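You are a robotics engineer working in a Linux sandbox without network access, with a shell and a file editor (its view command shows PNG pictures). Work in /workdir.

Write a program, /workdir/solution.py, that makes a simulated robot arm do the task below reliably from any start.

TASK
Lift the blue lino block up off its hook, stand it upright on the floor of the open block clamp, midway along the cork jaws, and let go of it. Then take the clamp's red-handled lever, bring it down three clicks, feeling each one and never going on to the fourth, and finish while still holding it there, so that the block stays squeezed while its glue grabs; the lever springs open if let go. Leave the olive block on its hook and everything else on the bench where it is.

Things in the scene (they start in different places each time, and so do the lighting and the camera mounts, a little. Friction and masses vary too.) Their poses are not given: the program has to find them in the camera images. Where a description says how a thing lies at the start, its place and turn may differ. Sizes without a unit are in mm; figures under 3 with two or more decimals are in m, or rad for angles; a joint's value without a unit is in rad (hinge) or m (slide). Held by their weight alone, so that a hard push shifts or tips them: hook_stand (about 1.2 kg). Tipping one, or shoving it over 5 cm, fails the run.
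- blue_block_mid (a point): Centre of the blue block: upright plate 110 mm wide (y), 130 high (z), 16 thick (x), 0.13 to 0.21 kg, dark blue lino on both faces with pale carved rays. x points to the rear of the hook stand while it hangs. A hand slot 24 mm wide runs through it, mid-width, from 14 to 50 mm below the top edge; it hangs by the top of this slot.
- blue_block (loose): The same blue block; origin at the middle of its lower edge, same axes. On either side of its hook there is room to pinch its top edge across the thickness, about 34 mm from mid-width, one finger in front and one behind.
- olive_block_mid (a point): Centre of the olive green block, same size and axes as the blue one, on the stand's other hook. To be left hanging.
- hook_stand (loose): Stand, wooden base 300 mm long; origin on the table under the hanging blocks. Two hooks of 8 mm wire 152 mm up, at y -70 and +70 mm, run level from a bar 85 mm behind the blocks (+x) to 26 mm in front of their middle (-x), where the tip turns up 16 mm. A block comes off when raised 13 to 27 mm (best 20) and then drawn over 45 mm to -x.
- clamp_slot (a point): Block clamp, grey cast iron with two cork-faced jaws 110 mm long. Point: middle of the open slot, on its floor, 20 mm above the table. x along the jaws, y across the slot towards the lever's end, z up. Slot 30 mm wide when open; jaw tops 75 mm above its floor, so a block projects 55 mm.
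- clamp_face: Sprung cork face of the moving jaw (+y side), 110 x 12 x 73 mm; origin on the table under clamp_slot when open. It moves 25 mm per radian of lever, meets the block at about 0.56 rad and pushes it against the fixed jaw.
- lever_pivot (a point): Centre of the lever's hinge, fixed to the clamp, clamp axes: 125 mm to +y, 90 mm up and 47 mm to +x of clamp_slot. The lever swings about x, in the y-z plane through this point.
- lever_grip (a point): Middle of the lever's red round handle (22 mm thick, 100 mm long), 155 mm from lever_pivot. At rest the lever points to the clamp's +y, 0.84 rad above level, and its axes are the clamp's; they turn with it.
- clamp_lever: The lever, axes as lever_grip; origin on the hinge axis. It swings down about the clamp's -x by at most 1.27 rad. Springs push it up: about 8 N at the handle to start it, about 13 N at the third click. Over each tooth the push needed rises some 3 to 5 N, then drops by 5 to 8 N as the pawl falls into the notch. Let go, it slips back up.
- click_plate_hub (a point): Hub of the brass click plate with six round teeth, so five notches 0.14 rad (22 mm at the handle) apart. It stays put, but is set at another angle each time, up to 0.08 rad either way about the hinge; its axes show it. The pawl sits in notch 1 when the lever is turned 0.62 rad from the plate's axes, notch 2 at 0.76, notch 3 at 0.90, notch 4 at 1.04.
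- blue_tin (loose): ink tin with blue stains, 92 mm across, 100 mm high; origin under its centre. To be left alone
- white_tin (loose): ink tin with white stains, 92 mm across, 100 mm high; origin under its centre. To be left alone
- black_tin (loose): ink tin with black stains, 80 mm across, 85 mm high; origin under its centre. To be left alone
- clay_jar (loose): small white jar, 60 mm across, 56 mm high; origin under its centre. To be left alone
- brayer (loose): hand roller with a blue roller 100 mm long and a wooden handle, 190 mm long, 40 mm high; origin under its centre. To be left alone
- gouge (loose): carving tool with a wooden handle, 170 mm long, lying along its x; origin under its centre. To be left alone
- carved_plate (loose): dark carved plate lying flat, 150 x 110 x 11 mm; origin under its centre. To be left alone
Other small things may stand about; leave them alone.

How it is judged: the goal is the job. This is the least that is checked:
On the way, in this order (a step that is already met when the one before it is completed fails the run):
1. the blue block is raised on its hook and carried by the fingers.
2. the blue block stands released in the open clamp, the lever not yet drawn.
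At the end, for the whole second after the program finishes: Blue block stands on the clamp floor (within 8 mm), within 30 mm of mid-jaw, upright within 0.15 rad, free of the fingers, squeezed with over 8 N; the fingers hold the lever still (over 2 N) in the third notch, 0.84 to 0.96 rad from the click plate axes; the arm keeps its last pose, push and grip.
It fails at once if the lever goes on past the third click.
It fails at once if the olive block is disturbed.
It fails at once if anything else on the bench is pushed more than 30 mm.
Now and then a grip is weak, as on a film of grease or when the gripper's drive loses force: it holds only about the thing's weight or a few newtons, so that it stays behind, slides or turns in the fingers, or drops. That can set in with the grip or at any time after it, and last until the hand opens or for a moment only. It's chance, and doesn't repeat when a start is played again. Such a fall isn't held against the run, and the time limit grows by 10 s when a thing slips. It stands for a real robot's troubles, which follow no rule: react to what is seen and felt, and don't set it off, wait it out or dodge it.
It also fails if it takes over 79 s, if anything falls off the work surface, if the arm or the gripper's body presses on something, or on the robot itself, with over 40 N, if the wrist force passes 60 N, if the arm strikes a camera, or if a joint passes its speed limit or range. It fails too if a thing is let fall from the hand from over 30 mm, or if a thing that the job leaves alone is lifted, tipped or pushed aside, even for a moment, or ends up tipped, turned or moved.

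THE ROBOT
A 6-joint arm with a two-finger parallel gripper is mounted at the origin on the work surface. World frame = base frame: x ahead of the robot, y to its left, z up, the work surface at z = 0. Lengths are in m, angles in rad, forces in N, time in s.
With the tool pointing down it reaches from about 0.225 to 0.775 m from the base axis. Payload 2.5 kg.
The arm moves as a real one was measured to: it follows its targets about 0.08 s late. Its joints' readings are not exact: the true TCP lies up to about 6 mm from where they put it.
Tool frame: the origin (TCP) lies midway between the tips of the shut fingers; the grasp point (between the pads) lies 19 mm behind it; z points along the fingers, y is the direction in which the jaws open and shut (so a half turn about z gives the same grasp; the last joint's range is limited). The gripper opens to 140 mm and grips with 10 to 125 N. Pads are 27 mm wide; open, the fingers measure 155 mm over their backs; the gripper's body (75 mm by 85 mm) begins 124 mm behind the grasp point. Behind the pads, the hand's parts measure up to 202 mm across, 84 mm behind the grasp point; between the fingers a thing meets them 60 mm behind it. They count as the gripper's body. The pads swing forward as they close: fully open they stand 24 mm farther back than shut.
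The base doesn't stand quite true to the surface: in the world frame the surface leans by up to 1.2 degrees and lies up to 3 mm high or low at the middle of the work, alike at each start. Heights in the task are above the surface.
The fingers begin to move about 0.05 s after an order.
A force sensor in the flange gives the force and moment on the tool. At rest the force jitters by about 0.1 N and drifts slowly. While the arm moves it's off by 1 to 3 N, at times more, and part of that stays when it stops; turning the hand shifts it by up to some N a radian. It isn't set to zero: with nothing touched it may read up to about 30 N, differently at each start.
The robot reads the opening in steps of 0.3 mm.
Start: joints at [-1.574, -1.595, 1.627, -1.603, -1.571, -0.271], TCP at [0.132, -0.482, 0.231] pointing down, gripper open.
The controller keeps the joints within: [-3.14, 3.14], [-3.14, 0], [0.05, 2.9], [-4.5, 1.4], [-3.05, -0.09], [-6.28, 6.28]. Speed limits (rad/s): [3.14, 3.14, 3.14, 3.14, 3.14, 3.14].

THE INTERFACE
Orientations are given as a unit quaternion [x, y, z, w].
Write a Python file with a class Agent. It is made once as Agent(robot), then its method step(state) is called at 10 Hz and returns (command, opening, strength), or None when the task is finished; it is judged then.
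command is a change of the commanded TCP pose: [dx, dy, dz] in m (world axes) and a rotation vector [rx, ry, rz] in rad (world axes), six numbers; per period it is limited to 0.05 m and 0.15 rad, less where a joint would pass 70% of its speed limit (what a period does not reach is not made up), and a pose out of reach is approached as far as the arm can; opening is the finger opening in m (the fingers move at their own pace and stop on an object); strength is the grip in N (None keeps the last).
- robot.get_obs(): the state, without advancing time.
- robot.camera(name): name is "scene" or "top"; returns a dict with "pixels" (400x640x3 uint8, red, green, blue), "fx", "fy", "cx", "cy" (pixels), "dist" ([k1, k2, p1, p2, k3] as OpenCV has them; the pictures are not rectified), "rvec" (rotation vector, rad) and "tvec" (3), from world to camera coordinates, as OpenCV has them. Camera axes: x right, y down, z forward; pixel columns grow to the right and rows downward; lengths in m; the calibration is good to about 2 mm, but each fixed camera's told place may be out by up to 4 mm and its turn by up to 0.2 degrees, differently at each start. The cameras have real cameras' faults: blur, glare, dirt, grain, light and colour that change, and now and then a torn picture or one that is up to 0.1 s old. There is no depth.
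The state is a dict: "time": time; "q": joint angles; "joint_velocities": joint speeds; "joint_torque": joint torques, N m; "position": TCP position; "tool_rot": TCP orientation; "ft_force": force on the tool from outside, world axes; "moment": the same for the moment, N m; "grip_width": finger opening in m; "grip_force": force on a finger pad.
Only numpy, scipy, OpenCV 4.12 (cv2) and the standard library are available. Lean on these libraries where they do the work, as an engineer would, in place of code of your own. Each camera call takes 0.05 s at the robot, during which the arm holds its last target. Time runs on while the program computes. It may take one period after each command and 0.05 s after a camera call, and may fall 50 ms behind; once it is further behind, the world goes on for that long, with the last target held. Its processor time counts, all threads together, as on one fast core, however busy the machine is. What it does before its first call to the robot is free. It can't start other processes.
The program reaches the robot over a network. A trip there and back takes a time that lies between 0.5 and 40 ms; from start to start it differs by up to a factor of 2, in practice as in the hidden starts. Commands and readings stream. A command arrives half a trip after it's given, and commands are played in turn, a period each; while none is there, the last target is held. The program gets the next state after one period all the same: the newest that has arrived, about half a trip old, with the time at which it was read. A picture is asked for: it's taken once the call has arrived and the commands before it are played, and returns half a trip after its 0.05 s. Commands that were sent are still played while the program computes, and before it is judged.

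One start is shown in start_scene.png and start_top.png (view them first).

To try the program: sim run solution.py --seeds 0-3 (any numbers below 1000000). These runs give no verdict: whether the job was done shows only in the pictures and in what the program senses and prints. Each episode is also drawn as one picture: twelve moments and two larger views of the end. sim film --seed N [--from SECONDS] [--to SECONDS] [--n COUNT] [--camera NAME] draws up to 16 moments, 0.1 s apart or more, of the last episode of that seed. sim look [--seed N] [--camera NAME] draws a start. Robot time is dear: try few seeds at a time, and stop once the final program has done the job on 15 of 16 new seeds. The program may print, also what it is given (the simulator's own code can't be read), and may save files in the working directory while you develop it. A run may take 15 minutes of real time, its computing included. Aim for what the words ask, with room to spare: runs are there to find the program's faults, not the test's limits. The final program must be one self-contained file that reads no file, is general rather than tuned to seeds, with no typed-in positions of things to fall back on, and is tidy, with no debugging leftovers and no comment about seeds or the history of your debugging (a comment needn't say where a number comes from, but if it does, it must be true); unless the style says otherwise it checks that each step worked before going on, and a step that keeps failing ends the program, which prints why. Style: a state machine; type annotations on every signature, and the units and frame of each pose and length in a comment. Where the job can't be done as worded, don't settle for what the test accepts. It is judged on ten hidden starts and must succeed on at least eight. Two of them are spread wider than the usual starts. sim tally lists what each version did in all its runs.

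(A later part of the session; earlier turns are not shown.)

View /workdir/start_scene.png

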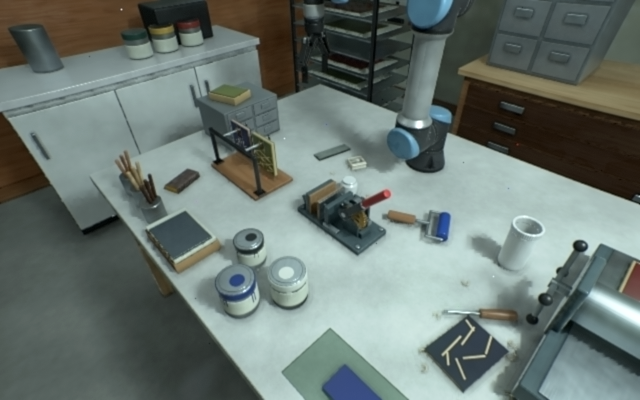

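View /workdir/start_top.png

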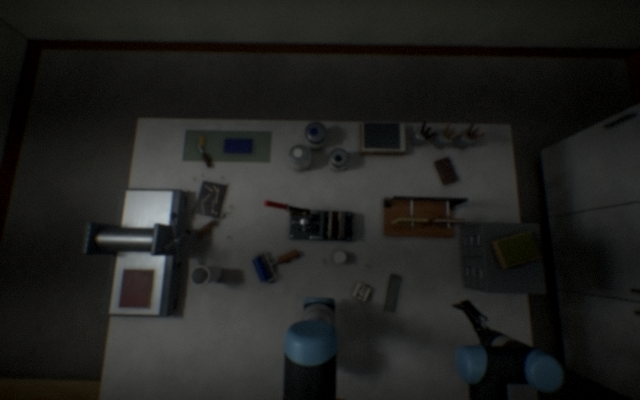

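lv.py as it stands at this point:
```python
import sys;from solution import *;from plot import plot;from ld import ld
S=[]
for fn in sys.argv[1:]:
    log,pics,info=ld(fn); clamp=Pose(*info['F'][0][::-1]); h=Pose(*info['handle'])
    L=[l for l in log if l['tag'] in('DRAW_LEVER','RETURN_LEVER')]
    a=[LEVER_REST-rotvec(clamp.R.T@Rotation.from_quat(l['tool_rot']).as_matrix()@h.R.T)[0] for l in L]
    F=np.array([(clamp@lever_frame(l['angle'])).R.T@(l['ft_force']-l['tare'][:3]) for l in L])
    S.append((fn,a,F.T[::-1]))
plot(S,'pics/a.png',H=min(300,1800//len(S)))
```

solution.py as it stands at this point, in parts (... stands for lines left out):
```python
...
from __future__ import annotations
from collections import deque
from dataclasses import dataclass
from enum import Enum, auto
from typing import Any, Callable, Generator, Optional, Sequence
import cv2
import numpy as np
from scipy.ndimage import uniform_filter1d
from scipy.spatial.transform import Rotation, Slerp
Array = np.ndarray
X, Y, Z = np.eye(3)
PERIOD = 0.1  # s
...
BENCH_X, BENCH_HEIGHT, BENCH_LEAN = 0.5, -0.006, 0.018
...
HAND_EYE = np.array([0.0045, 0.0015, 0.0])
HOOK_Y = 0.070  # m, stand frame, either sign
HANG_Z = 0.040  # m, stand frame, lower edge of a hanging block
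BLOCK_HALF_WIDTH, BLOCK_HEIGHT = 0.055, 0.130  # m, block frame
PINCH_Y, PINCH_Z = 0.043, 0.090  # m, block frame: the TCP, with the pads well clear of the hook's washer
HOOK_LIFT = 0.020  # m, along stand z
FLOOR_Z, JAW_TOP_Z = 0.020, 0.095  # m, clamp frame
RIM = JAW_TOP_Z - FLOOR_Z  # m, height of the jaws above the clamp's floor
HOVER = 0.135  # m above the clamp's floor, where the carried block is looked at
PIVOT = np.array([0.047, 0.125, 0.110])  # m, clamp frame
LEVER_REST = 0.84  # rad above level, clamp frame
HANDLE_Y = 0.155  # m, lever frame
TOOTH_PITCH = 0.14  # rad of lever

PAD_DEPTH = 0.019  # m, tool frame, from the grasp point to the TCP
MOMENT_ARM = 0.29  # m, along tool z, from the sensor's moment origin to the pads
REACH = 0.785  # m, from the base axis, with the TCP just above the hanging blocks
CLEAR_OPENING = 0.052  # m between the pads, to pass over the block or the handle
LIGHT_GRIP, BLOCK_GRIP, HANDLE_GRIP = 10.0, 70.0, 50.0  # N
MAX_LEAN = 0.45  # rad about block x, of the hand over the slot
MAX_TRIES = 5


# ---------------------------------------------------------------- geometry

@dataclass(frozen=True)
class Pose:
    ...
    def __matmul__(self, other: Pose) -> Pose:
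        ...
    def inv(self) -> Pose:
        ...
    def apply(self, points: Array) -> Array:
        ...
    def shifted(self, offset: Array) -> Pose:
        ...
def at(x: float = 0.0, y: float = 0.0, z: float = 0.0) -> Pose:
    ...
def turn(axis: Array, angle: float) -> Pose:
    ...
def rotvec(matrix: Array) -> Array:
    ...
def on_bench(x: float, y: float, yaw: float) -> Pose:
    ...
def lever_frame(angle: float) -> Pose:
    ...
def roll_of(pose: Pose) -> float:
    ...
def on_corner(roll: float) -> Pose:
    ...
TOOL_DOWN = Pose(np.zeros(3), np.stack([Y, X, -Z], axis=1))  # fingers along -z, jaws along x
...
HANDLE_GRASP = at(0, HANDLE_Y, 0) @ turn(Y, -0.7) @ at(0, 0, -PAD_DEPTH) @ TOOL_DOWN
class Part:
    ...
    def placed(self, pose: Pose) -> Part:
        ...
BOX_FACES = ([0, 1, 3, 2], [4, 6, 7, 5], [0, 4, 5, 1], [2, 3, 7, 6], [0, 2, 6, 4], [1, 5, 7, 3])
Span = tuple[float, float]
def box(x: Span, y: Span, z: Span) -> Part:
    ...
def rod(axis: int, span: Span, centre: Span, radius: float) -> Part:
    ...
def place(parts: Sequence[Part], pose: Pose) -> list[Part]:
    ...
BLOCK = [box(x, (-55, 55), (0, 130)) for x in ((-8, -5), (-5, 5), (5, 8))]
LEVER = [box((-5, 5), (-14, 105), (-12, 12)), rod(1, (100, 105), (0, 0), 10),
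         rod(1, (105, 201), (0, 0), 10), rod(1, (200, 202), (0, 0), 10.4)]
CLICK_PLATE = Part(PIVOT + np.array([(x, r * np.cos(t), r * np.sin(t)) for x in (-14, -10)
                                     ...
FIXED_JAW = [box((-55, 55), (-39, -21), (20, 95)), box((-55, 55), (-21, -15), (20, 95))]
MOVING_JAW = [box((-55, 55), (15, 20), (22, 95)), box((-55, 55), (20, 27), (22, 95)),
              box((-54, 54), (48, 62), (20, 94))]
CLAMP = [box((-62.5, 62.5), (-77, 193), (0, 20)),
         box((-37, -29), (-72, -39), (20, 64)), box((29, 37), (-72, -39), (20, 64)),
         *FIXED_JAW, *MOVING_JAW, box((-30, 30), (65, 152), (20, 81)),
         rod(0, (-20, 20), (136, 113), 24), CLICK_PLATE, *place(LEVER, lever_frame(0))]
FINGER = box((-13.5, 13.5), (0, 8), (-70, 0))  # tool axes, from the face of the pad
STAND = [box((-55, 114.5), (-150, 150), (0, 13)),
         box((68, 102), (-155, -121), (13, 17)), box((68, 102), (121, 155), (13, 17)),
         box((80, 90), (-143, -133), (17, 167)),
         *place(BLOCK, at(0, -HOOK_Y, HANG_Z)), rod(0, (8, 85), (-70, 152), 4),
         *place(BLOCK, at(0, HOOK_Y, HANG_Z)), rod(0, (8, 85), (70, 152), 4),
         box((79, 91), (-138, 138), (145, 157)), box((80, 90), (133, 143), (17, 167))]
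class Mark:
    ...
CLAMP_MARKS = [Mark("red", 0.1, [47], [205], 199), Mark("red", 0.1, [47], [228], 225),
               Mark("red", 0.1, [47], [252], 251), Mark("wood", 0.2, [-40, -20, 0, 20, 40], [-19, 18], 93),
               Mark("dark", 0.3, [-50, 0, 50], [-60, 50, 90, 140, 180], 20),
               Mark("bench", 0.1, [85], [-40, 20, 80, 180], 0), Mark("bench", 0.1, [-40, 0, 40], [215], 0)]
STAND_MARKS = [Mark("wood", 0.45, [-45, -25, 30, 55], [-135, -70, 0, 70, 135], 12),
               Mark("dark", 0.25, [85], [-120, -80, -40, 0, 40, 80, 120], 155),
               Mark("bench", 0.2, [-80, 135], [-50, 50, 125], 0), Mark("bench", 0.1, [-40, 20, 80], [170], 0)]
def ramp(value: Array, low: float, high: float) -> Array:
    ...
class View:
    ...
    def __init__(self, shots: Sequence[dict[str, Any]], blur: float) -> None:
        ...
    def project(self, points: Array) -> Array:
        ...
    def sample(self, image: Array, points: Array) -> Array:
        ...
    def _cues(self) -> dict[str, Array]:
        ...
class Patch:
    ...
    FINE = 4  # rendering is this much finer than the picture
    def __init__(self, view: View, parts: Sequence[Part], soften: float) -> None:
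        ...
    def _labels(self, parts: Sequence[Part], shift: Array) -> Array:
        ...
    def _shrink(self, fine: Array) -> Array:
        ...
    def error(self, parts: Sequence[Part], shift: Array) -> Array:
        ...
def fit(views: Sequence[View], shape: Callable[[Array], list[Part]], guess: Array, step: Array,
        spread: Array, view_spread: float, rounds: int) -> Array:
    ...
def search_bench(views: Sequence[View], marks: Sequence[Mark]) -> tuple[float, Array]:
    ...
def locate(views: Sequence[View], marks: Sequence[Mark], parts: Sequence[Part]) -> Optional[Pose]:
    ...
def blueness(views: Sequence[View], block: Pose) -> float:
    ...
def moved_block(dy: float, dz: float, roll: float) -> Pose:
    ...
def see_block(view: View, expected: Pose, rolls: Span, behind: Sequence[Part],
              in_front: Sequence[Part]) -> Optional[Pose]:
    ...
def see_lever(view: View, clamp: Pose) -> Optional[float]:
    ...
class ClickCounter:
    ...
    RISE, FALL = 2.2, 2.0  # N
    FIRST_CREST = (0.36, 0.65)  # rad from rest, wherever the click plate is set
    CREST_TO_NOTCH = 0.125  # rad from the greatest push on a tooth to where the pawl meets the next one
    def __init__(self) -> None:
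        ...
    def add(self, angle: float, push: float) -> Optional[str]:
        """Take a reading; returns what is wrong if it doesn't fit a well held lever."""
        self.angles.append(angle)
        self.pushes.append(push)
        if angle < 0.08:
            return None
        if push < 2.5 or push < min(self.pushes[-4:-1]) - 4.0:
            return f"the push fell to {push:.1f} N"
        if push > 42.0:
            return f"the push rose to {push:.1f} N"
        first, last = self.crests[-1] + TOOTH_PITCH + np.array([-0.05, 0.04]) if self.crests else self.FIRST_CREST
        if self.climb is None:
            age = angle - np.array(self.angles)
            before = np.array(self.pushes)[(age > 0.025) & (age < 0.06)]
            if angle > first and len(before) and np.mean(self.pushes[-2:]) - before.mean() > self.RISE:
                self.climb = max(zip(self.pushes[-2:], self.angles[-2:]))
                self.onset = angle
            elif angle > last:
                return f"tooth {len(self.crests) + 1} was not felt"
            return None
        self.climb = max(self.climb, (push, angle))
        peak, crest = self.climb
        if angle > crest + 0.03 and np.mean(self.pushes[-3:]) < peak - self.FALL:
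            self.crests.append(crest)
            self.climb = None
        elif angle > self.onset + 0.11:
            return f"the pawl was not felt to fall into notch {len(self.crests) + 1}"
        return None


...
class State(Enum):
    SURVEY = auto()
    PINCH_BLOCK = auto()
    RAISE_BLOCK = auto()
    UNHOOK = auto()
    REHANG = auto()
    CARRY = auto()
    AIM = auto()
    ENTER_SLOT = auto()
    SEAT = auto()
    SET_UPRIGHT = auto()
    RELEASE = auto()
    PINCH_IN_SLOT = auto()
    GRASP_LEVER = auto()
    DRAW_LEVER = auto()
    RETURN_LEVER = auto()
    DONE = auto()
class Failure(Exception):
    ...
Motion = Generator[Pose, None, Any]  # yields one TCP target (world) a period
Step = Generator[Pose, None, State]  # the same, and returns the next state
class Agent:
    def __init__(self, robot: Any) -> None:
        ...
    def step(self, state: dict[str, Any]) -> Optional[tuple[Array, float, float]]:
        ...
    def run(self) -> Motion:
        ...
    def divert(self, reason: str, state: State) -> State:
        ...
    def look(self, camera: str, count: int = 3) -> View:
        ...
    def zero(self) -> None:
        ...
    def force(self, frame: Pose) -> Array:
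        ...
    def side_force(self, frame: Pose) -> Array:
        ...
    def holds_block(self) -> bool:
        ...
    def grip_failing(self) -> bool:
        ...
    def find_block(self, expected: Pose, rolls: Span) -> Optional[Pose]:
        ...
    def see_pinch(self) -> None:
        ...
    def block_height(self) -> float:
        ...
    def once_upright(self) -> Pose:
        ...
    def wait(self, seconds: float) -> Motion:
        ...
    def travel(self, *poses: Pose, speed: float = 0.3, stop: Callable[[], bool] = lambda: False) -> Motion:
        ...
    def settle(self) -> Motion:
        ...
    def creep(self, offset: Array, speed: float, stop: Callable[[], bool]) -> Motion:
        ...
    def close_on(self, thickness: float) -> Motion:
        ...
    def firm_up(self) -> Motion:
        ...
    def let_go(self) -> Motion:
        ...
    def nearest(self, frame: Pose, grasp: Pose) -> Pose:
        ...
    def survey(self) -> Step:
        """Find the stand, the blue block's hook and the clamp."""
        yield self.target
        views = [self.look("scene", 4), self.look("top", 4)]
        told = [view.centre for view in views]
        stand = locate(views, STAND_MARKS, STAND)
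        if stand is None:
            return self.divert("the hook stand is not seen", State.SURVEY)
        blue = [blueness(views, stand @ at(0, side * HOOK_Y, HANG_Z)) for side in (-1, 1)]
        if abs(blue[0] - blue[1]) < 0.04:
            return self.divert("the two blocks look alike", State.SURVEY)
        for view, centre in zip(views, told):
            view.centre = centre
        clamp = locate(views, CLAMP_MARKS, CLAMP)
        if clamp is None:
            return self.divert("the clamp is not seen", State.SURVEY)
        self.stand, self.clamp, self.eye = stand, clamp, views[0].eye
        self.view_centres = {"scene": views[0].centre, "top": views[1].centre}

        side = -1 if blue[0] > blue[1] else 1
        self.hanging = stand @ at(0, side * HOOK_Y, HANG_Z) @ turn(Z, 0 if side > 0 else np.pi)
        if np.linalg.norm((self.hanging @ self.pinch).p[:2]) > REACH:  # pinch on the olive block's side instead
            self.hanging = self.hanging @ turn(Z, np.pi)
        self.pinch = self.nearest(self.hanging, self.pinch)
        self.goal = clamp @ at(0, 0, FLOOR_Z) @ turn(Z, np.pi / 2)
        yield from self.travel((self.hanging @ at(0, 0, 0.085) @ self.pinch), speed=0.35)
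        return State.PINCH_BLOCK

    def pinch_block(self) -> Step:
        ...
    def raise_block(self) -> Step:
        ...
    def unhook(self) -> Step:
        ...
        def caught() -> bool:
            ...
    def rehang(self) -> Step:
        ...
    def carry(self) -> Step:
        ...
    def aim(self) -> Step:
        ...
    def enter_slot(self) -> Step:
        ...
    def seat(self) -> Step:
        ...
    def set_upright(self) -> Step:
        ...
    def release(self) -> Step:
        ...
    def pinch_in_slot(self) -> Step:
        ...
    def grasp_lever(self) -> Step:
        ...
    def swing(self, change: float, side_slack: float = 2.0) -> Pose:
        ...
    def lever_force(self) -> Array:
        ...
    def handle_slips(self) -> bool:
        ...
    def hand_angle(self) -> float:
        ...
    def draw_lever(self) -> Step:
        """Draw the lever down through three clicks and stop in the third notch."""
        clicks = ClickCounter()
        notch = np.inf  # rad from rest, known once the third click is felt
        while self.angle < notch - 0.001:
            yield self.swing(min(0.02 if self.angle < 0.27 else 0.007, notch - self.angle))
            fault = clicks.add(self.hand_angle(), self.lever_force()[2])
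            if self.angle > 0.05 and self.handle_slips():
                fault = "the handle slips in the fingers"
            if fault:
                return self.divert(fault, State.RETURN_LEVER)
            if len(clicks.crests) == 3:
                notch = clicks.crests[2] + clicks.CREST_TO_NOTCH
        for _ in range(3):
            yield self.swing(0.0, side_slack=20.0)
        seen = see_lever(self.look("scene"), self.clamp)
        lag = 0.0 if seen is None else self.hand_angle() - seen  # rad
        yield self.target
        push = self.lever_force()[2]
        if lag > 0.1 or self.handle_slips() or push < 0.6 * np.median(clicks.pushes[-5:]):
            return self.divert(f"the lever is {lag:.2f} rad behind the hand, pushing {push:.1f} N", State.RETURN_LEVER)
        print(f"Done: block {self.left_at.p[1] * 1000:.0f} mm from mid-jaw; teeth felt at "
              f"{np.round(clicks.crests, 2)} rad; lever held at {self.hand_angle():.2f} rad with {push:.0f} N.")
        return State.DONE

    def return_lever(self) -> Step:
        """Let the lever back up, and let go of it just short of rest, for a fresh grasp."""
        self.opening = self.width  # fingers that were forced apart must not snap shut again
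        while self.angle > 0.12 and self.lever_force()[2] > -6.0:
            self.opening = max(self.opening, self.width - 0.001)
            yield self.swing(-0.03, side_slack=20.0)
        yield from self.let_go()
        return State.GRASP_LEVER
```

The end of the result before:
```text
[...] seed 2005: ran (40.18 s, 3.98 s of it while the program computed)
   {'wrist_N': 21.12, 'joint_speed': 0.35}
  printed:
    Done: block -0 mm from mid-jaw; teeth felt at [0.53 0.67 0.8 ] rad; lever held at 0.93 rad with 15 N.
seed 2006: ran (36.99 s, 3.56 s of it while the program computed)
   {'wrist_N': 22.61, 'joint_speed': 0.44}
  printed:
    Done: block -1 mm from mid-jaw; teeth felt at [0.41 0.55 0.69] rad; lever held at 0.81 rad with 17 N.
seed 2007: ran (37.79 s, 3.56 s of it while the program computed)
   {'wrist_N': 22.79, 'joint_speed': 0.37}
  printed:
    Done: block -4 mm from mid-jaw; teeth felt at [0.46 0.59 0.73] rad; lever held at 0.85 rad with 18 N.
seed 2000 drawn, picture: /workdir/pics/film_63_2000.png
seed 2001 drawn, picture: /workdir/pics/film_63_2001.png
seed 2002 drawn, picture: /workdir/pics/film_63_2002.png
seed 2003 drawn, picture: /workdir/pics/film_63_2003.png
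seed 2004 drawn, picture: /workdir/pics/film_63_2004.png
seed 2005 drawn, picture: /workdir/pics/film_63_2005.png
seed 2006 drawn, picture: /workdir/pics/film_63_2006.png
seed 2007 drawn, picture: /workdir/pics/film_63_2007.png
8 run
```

```bash
cd /workdir; cat > e13.py <<'E'
exec(open('ed.py').read())
rep("if push < 2.5 or push < min(","if push < min(")
rep("self.lever_force()[2] > -6.0","self.lever_force()[2] > -10.0")
rep("push < 0.6 * np.median(clicks.pushes[-5:])","push < np.median(clicks.pushes[-5:]) - 5.0")
rep('''(self.hanging @ at(0, 0, 0.085) @ self.pinch), speed''','''self.hanging @ at(0, 0, 0.085) @ self.pinch, speed''')
rep("MAX_TRIES = 5","MAX_TRIES = 5  # times that any one state may be entered")
open('solution.py','w').write(s)
E
python3 e13.py; cat > mont.py <<'E'
import cv2,sys,numpy as np
R=[]
for f in sys.argv[1:]:
    im=cv2.imread(f); a=cv2.resize(im[0:225,0:300],(600,450),interpolation=2)[70:390,110:480]; b=im[675:,600:][70:390,110:480]; t=cv2.resize(im[675:,:600][120:300,160:480],(400,225),interpolation=2)[:, :]
    c=np.zeros((320,260,3),np.uint8); tt=cv2.resize(im[675:,:600][150:290,180:380],(260,182),interpolation=2); c[:182]=tt; cv2.putText(c,f[-8:-4],(5,250),0,1,(0,255,255)); R.append(np.hstack([a,b,c]))
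cv2.imwrite('pics/a.png',np.vstack([np.hstack(R[i:i+2]) for i in range(0,len(R),2)]))
E
python3 mont.py pics/film_63_200*
```

View /workdir/pics/a.png

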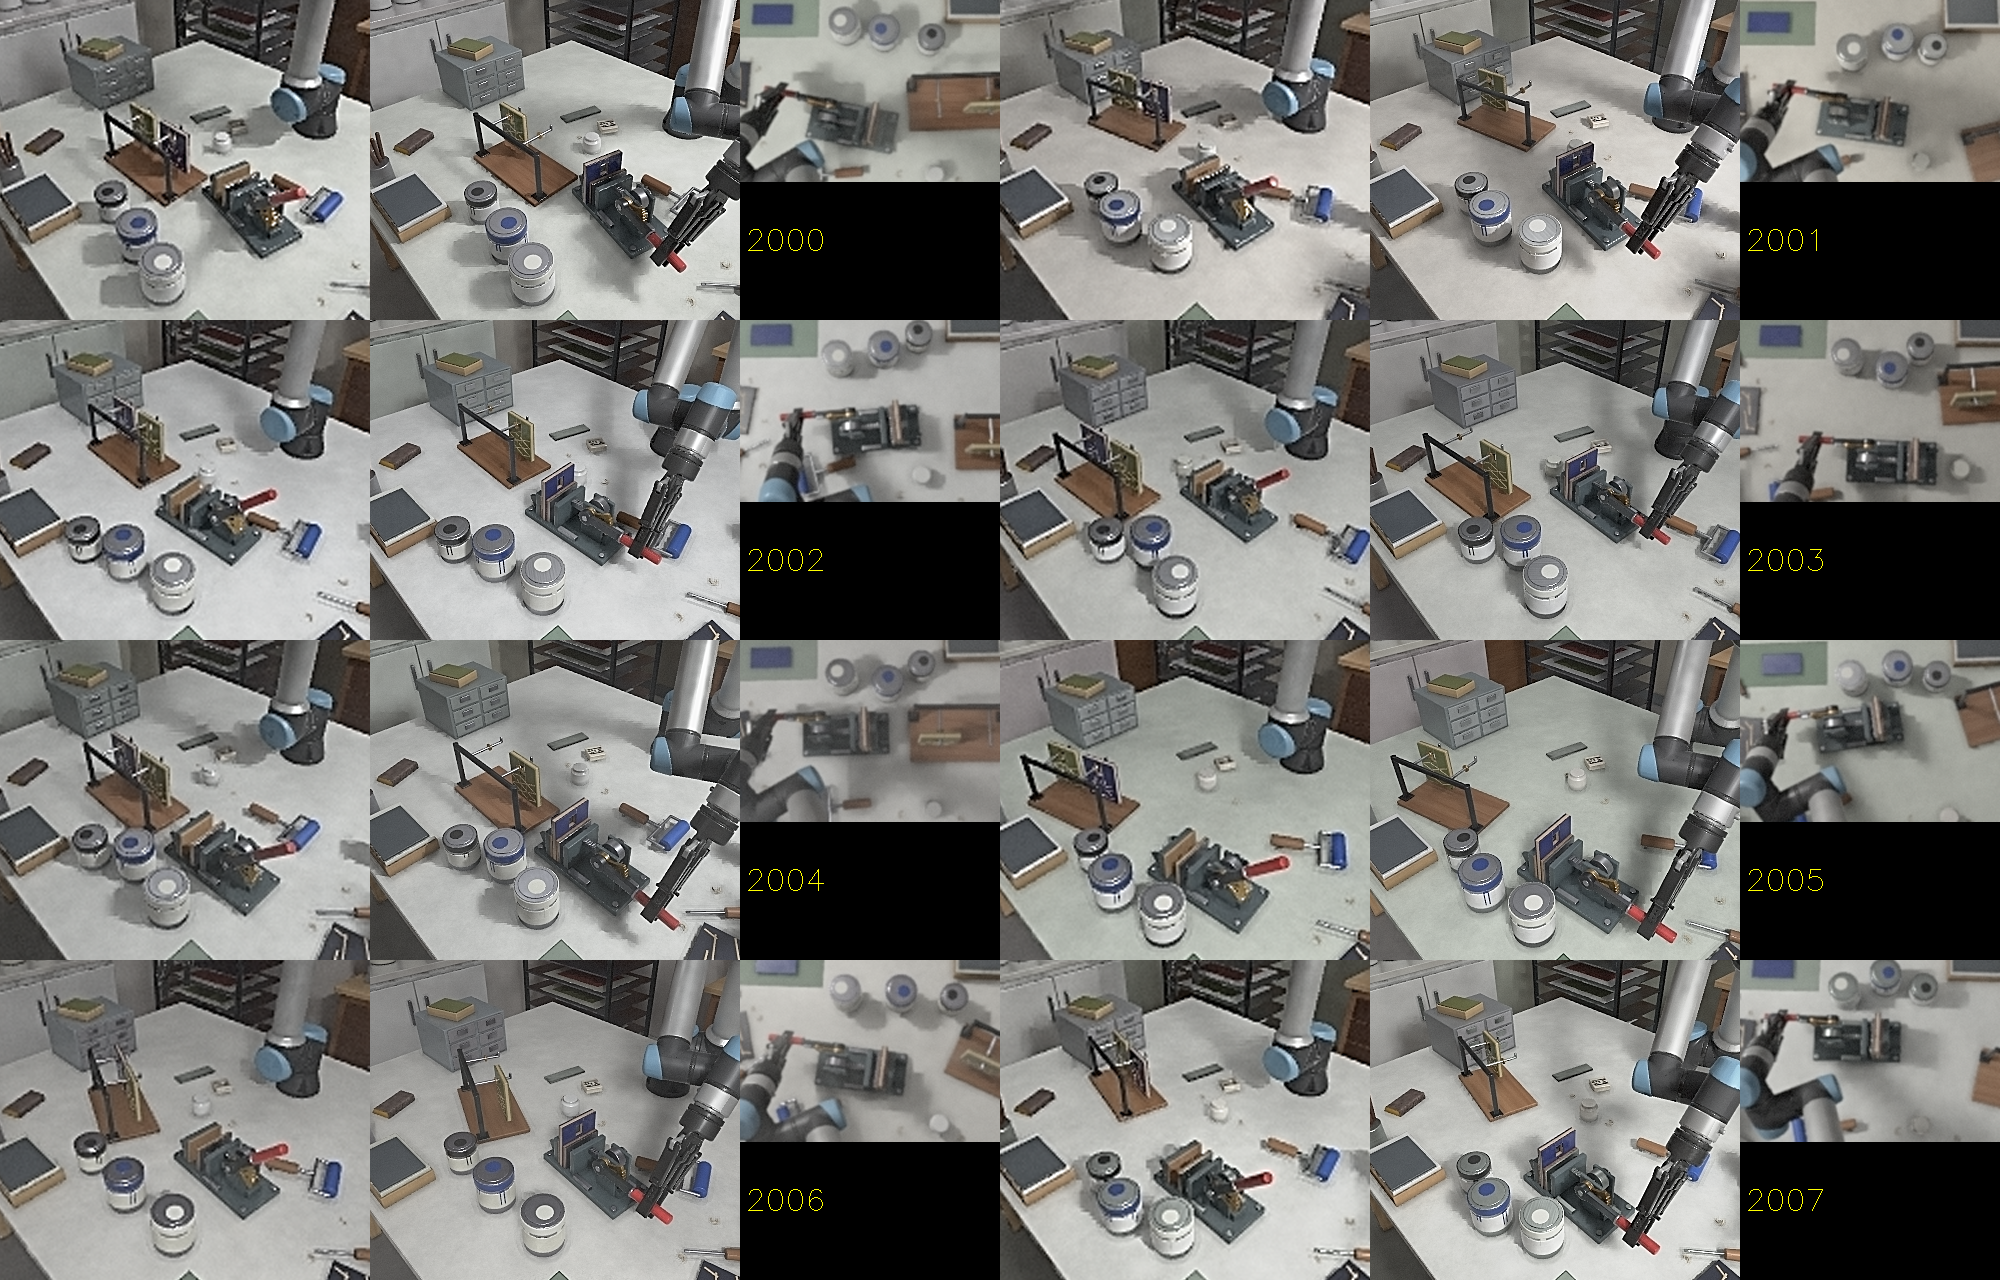

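```bash
cd /workdir; md5sum solution.py; sim run solution.py --seeds 3000-3007 | sed 's/peaks.*limit)://' | grep -v 'printed:' | tee val3.txt;  python3 mont.py pics/film_*_300[0-7].png
```

View /workdir/pics/a.png

```text
dcb41244548886d8a25655315803f8bf  solution.py
seed 3000: ran (39.38 s, 3.5 s of it while the program computed)
   {'wrist_N': 20.79, 'joint_speed': 0.51}
    Done: block -0 mm from mid-jaw; teeth felt at [0.57 0.71 0.86] rad; lever held at 0.98 rad with 12 N.
seed 3001: ran (41.38 s, 3.72 s of it while the program computed)
   {'wrist_N': 24.78, 'joint_speed': 0.36}
    RAISE_BLOCK: the grip has lost its force; going to REHANG.
    Done: block -3 mm from mid-jaw; teeth felt at [0.44 0.57 0.71] rad; lever held at 0.84 rad with 17 N.
seed 3002: ran (37.82 s, 3.45 s of it while the program computed)
   {'wrist_N': 25.72, 'joint_speed': 0.34}
    Done: block 0 mm from mid-jaw; teeth felt at [0.45 0.59 0.73] rad; lever held at 0.85 rad with 13 N.
seed 3003: ran (39.03 s, 3.92 s of it while the program computed)
   {'wrist_N': 20.91, 'joint_speed': 0.47}
    Done: block -3 mm from mid-jaw; teeth felt at [0.41 0.55 0.7 ] rad; lever held at 0.82 rad with 15 N.
seed 3004: ran (38.49 s, 3.22 s of it while the program computed)
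   {'wrist_N': 24.05, 'joint_speed': 0.38}
    Done: block -2 mm from mid-jaw; teeth felt at [0.53 0.67 0.81] rad; lever held at 0.94 rad with 14 N.
seed 3005: ran (38.95 s, 3.72 s of it while the program computed)
   {'wrist_N': 25.18, 'joint_speed': 0.42}
    Done: block -1 mm from mid-jaw; teeth felt at [0.48 0.62 0.76] rad; lever held at 0.88 rad with 19 N.
seed 3006: ran (37.34 s, 3.64 s of it while the program computed)
   {'wrist_N': 23.68, 'joint_speed': 0.39}
    Done: block -1 mm from mid-jaw; teeth felt at [0.41 0.54 0.68] rad; lever held at 0.80 rad with 19 N.
seed 3007: ran (39.46 s, 3.4 s of it while the program computed)
   {'wrist_N': 20.47, 'joint_speed': 0.45}
    Done: block -1 mm from mid-jaw; teeth felt at [0.55 0.7  0.83] rad; lever held at 0.96 rad with 12 N.
seed 3000 drawn, picture: /workdir/pics/film_71_3000.png
seed 3001 drawn, picture: /workdir/pics/film_71_3001.png
seed 3002 drawn, picture: /workdir/pics/film_71_3002.png
seed 3003 drawn, picture: /workdir/pics/film_71_3003.png
seed 3004 drawn, picture: /workdir/pics/film_71_3004.png
seed 3005 drawn, picture: /workdir/pics/film_71_3005.png
seed 3006 drawn, picture: /workdir/pics/film_71_3006.png
seed 3007 drawn, picture: /workdir/pics/film_71_3007.png
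8 run
```

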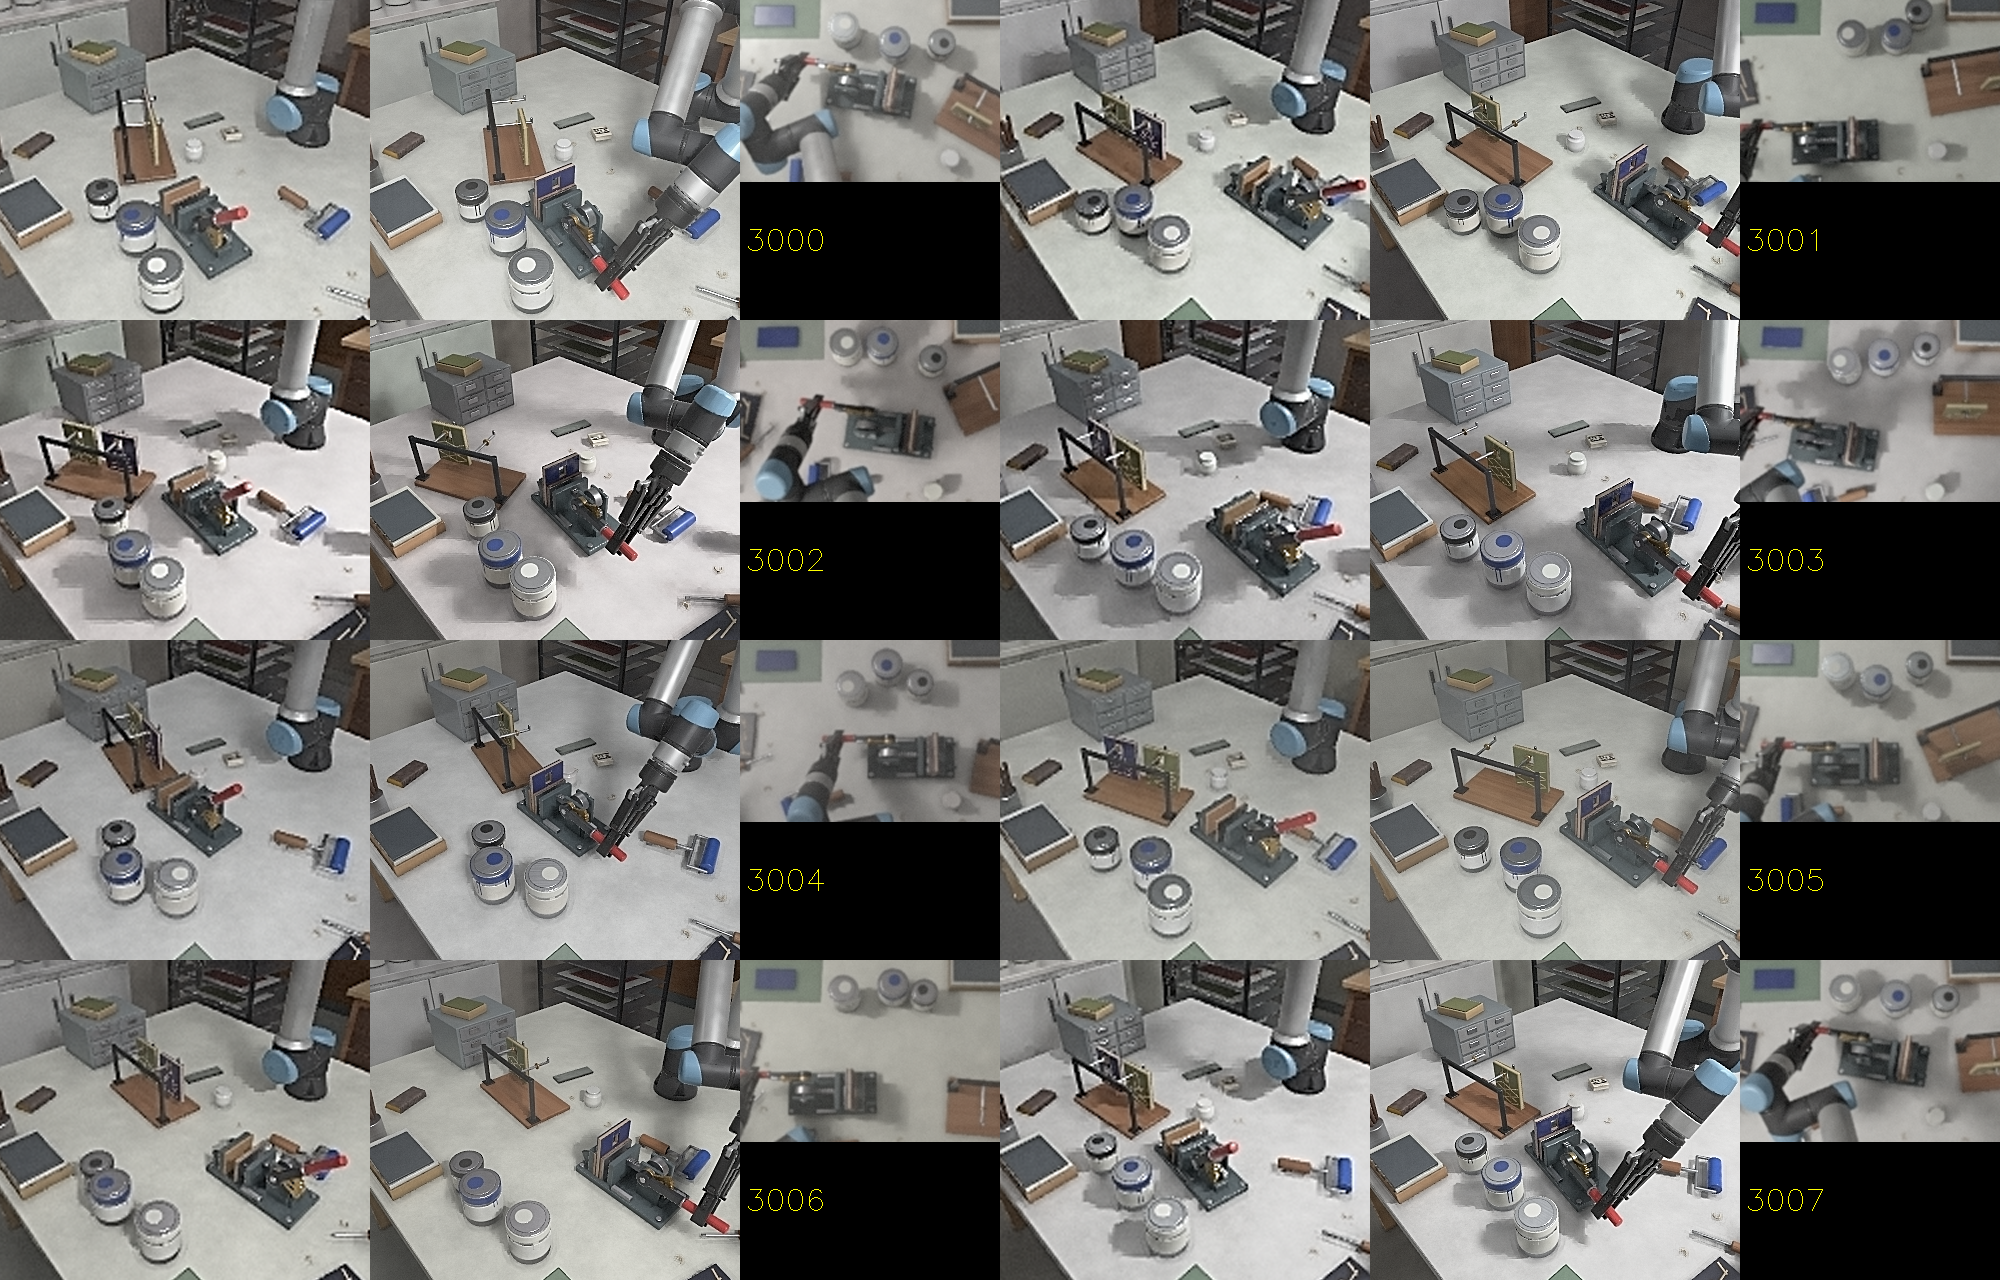

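```bash
cd /workdir; md5sum solution.py; sim run solution.py --seeds 3008-3015 | sed 's/peaks.*limit)://' | grep -v 'printed:'; python3 mont.py pics/film_*_300[89].png pics/film_*_301[0-5].png
```

```text
dcb41244548886d8a25655315803f8bf  solution.py
seed 3008: ran (38.83 s, 3.39 s of it while the program computed)
   {'wrist_N': 24.91, 'joint_speed': 0.33}
    Done: block -2 mm from mid-jaw; teeth felt at [0.5  0.63 0.78] rad; lever held at 0.90 rad with 15 N.
seed 3009: ran (39.13 s, 3.56 s of it while the program computed)
   {'wrist_N': 25.77, 'joint_speed': 0.4}
    Done: block -2 mm from mid-jaw; teeth felt at [0.53 0.66 0.8 ] rad; lever held at 0.92 rad with 21 N.
seed 3010: ran (43.53 s, 3.32 s of it while the program computed)
   {'wrist_N': 21.79, 'joint_speed': 0.4}
    RAISE_BLOCK: the block stayed behind (3.1 N, 0.024 N m); going to REHANG.
    Done: block -0 mm from mid-jaw; teeth felt at [0.47 0.61 0.74] rad; lever held at 0.87 rad with 17 N.
seed 3011: ran (39.45 s, 3.38 s of it while the program computed)
   {'wrist_N': 23.51, 'joint_speed': 0.34}
    Done: block -2 mm from mid-jaw; teeth felt at [0.55 0.69 0.83] rad; lever held at 0.95 rad with 15 N.
seed 3012: ran (38.87 s, 3.74 s of it while the program computed)
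   {'wrist_N': 21.04, 'joint_speed': 0.41}
    Done: block -0 mm from mid-jaw; teeth felt at [0.44 0.57 0.72] rad; lever held at 0.84 rad with 18 N.
seed 3013: ran (38.77 s, 3.56 s of it while the program computed)
   {'wrist_N': 23.56, 'joint_speed': 0.44}
    Done: block -3 mm from mid-jaw; teeth felt at [0.48 0.62 0.76] rad; lever held at 0.88 rad with 18 N.
seed 3014: ran (38.48 s, 3.58 s of it while the program computed)
   {'wrist_N': 21.33, 'joint_speed': 0.41}
    Done: block -2 mm from mid-jaw; teeth felt at [0.48 0.62 0.76] rad; lever held at 0.89 rad with 16 N.
seed 3015: ran (38.5 s, 3.38 s of it while the program computed)
   {'wrist_N': 24.58, 'joint_speed': 0.4}
    Done: block -0 mm from mid-jaw; teeth felt at [0.48 0.61 0.75] rad; lever held at 0.88 rad with 22 N.
seed 3008 drawn, picture: /workdir/pics/film_79_3008.png
seed 3009 drawn, picture: /workdir/pics/film_79_3009.png
seed 3010 drawn, picture: /workdir/pics/film_79_3010.png
seed 3011 drawn, picture: /workdir/pics/film_79_3011.png
seed 3012 drawn, picture: /workdir/pics/film_79_3012.png
seed 3013 drawn, picture: /workdir/pics/film_79_3013.png
seed 3014 drawn, picture: /workdir/pics/film_79_3014.png
seed 3015 drawn, picture: /workdir/pics/film_79_3015.png
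8 run
```

View /workdir/pics/a.png

```bash
cd /workdir; sim tally | tail -80; wc -l solution.py; grep -n -i -E 'seed|open\(|debug' solution.py
```

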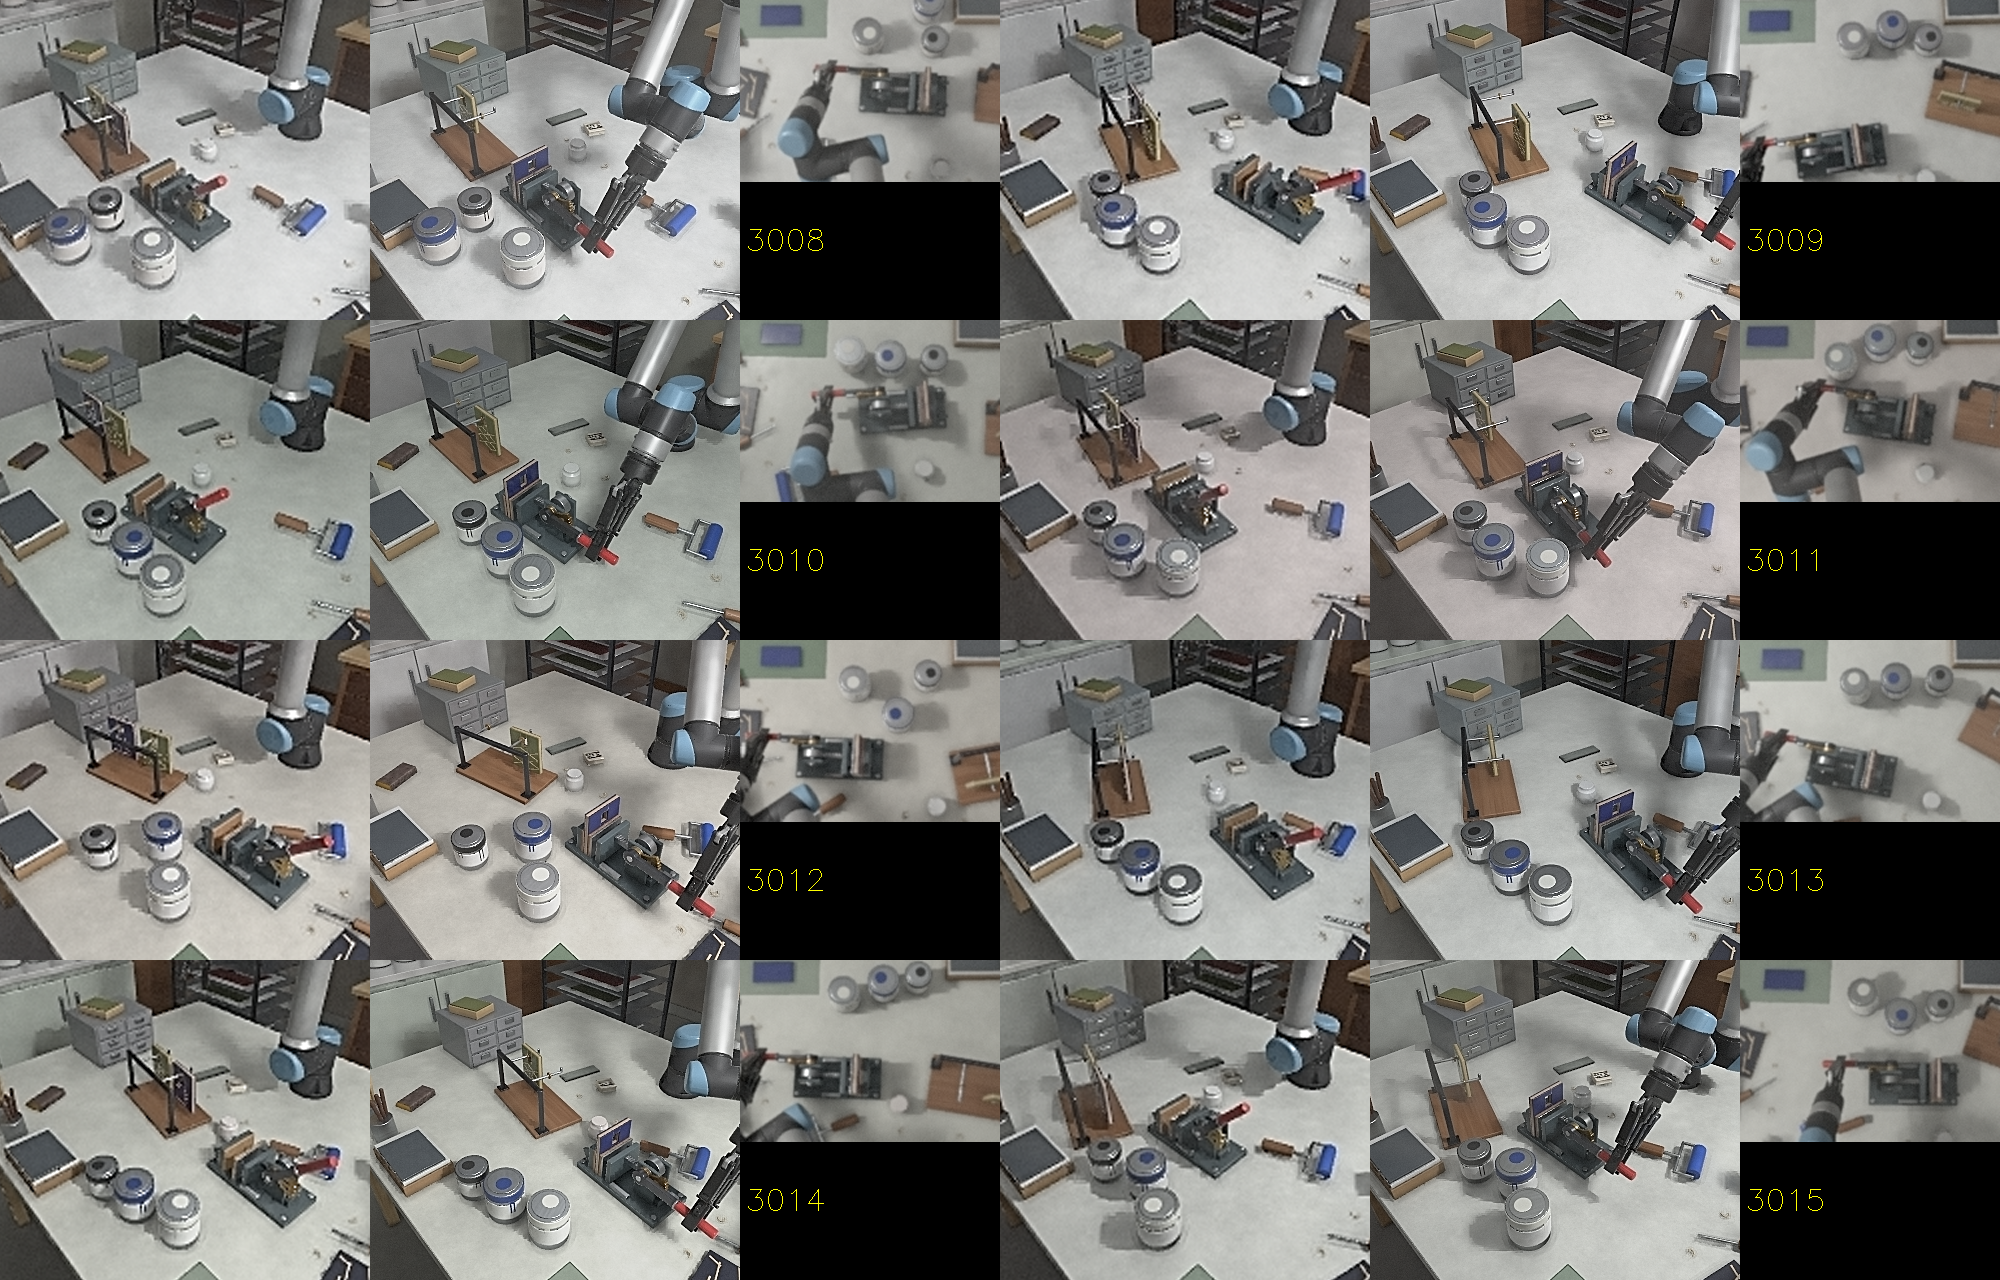

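```text
versions 1-17: 38 runs
version 18, dev29064.py: 1 runs, on seeds 8; peak wrist force 24 N, highest fall 0 mm, largest shift of a thing to be left alone 0 mm
version 19, dev5348.py: 1 runs, on seeds 9; peak wrist force 22 N, highest fall 0 mm, largest shift of a thing to be left alone 0 mm
version 20, dev32356.py: 1 runs, on seeds 12; peak wrist force 20 N, highest fall 1 mm, largest shift of a thing to be left alone 0 mm
version 21, dev9473.py: 1 runs, on seeds 10; peak wrist force 23 N, highest fall 10 mm, largest shift of a thing to be left alone 0 mm
version 22, dev24606.py: 1 runs, on seeds 3; peak wrist force 24 N, highest fall 0 mm, largest shift of a thing to be left alone 1 mm
version 23, dev15224.py: 1 runs, on seeds 0; peak wrist force 23 N, highest fall 0 mm, largest shift of a thing to be left alone 0 mm
version 24, dev29244.py: 1 runs, on seeds 7; peak wrist force 24 N, highest fall 0 mm, largest shift of a thing to be left alone 0 mm
version 25, dev2998.py: 1 runs, on seeds 12; peak wrist force 21 N, highest fall 0 mm, largest shift of a thing to be left alone 0 mm
version 26, solution.py: 8 runs, on seeds 1000-1007; peak wrist force 27 N, highest fall 0 mm, largest shift of a thing to be left alone 0 mm
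version 27, dev29851.py: 1 runs, on seeds 1002; peak wrist force 21 N, highest fall 0 mm, largest shift of a thing to be left alone 0 mm
version 28, solution.py: 8 runs, on seeds 2000-2007; peak wrist force 24 N, highest fall 0 mm, largest shift of a thing to be left alone 0 mm
version 29, solution.py as it stands: 16 runs, on seeds 3000-3015; peak wrist force 26 N, highest fall 1 mm, largest shift of a thing to be left alone 0 mm
955 solution.py
```

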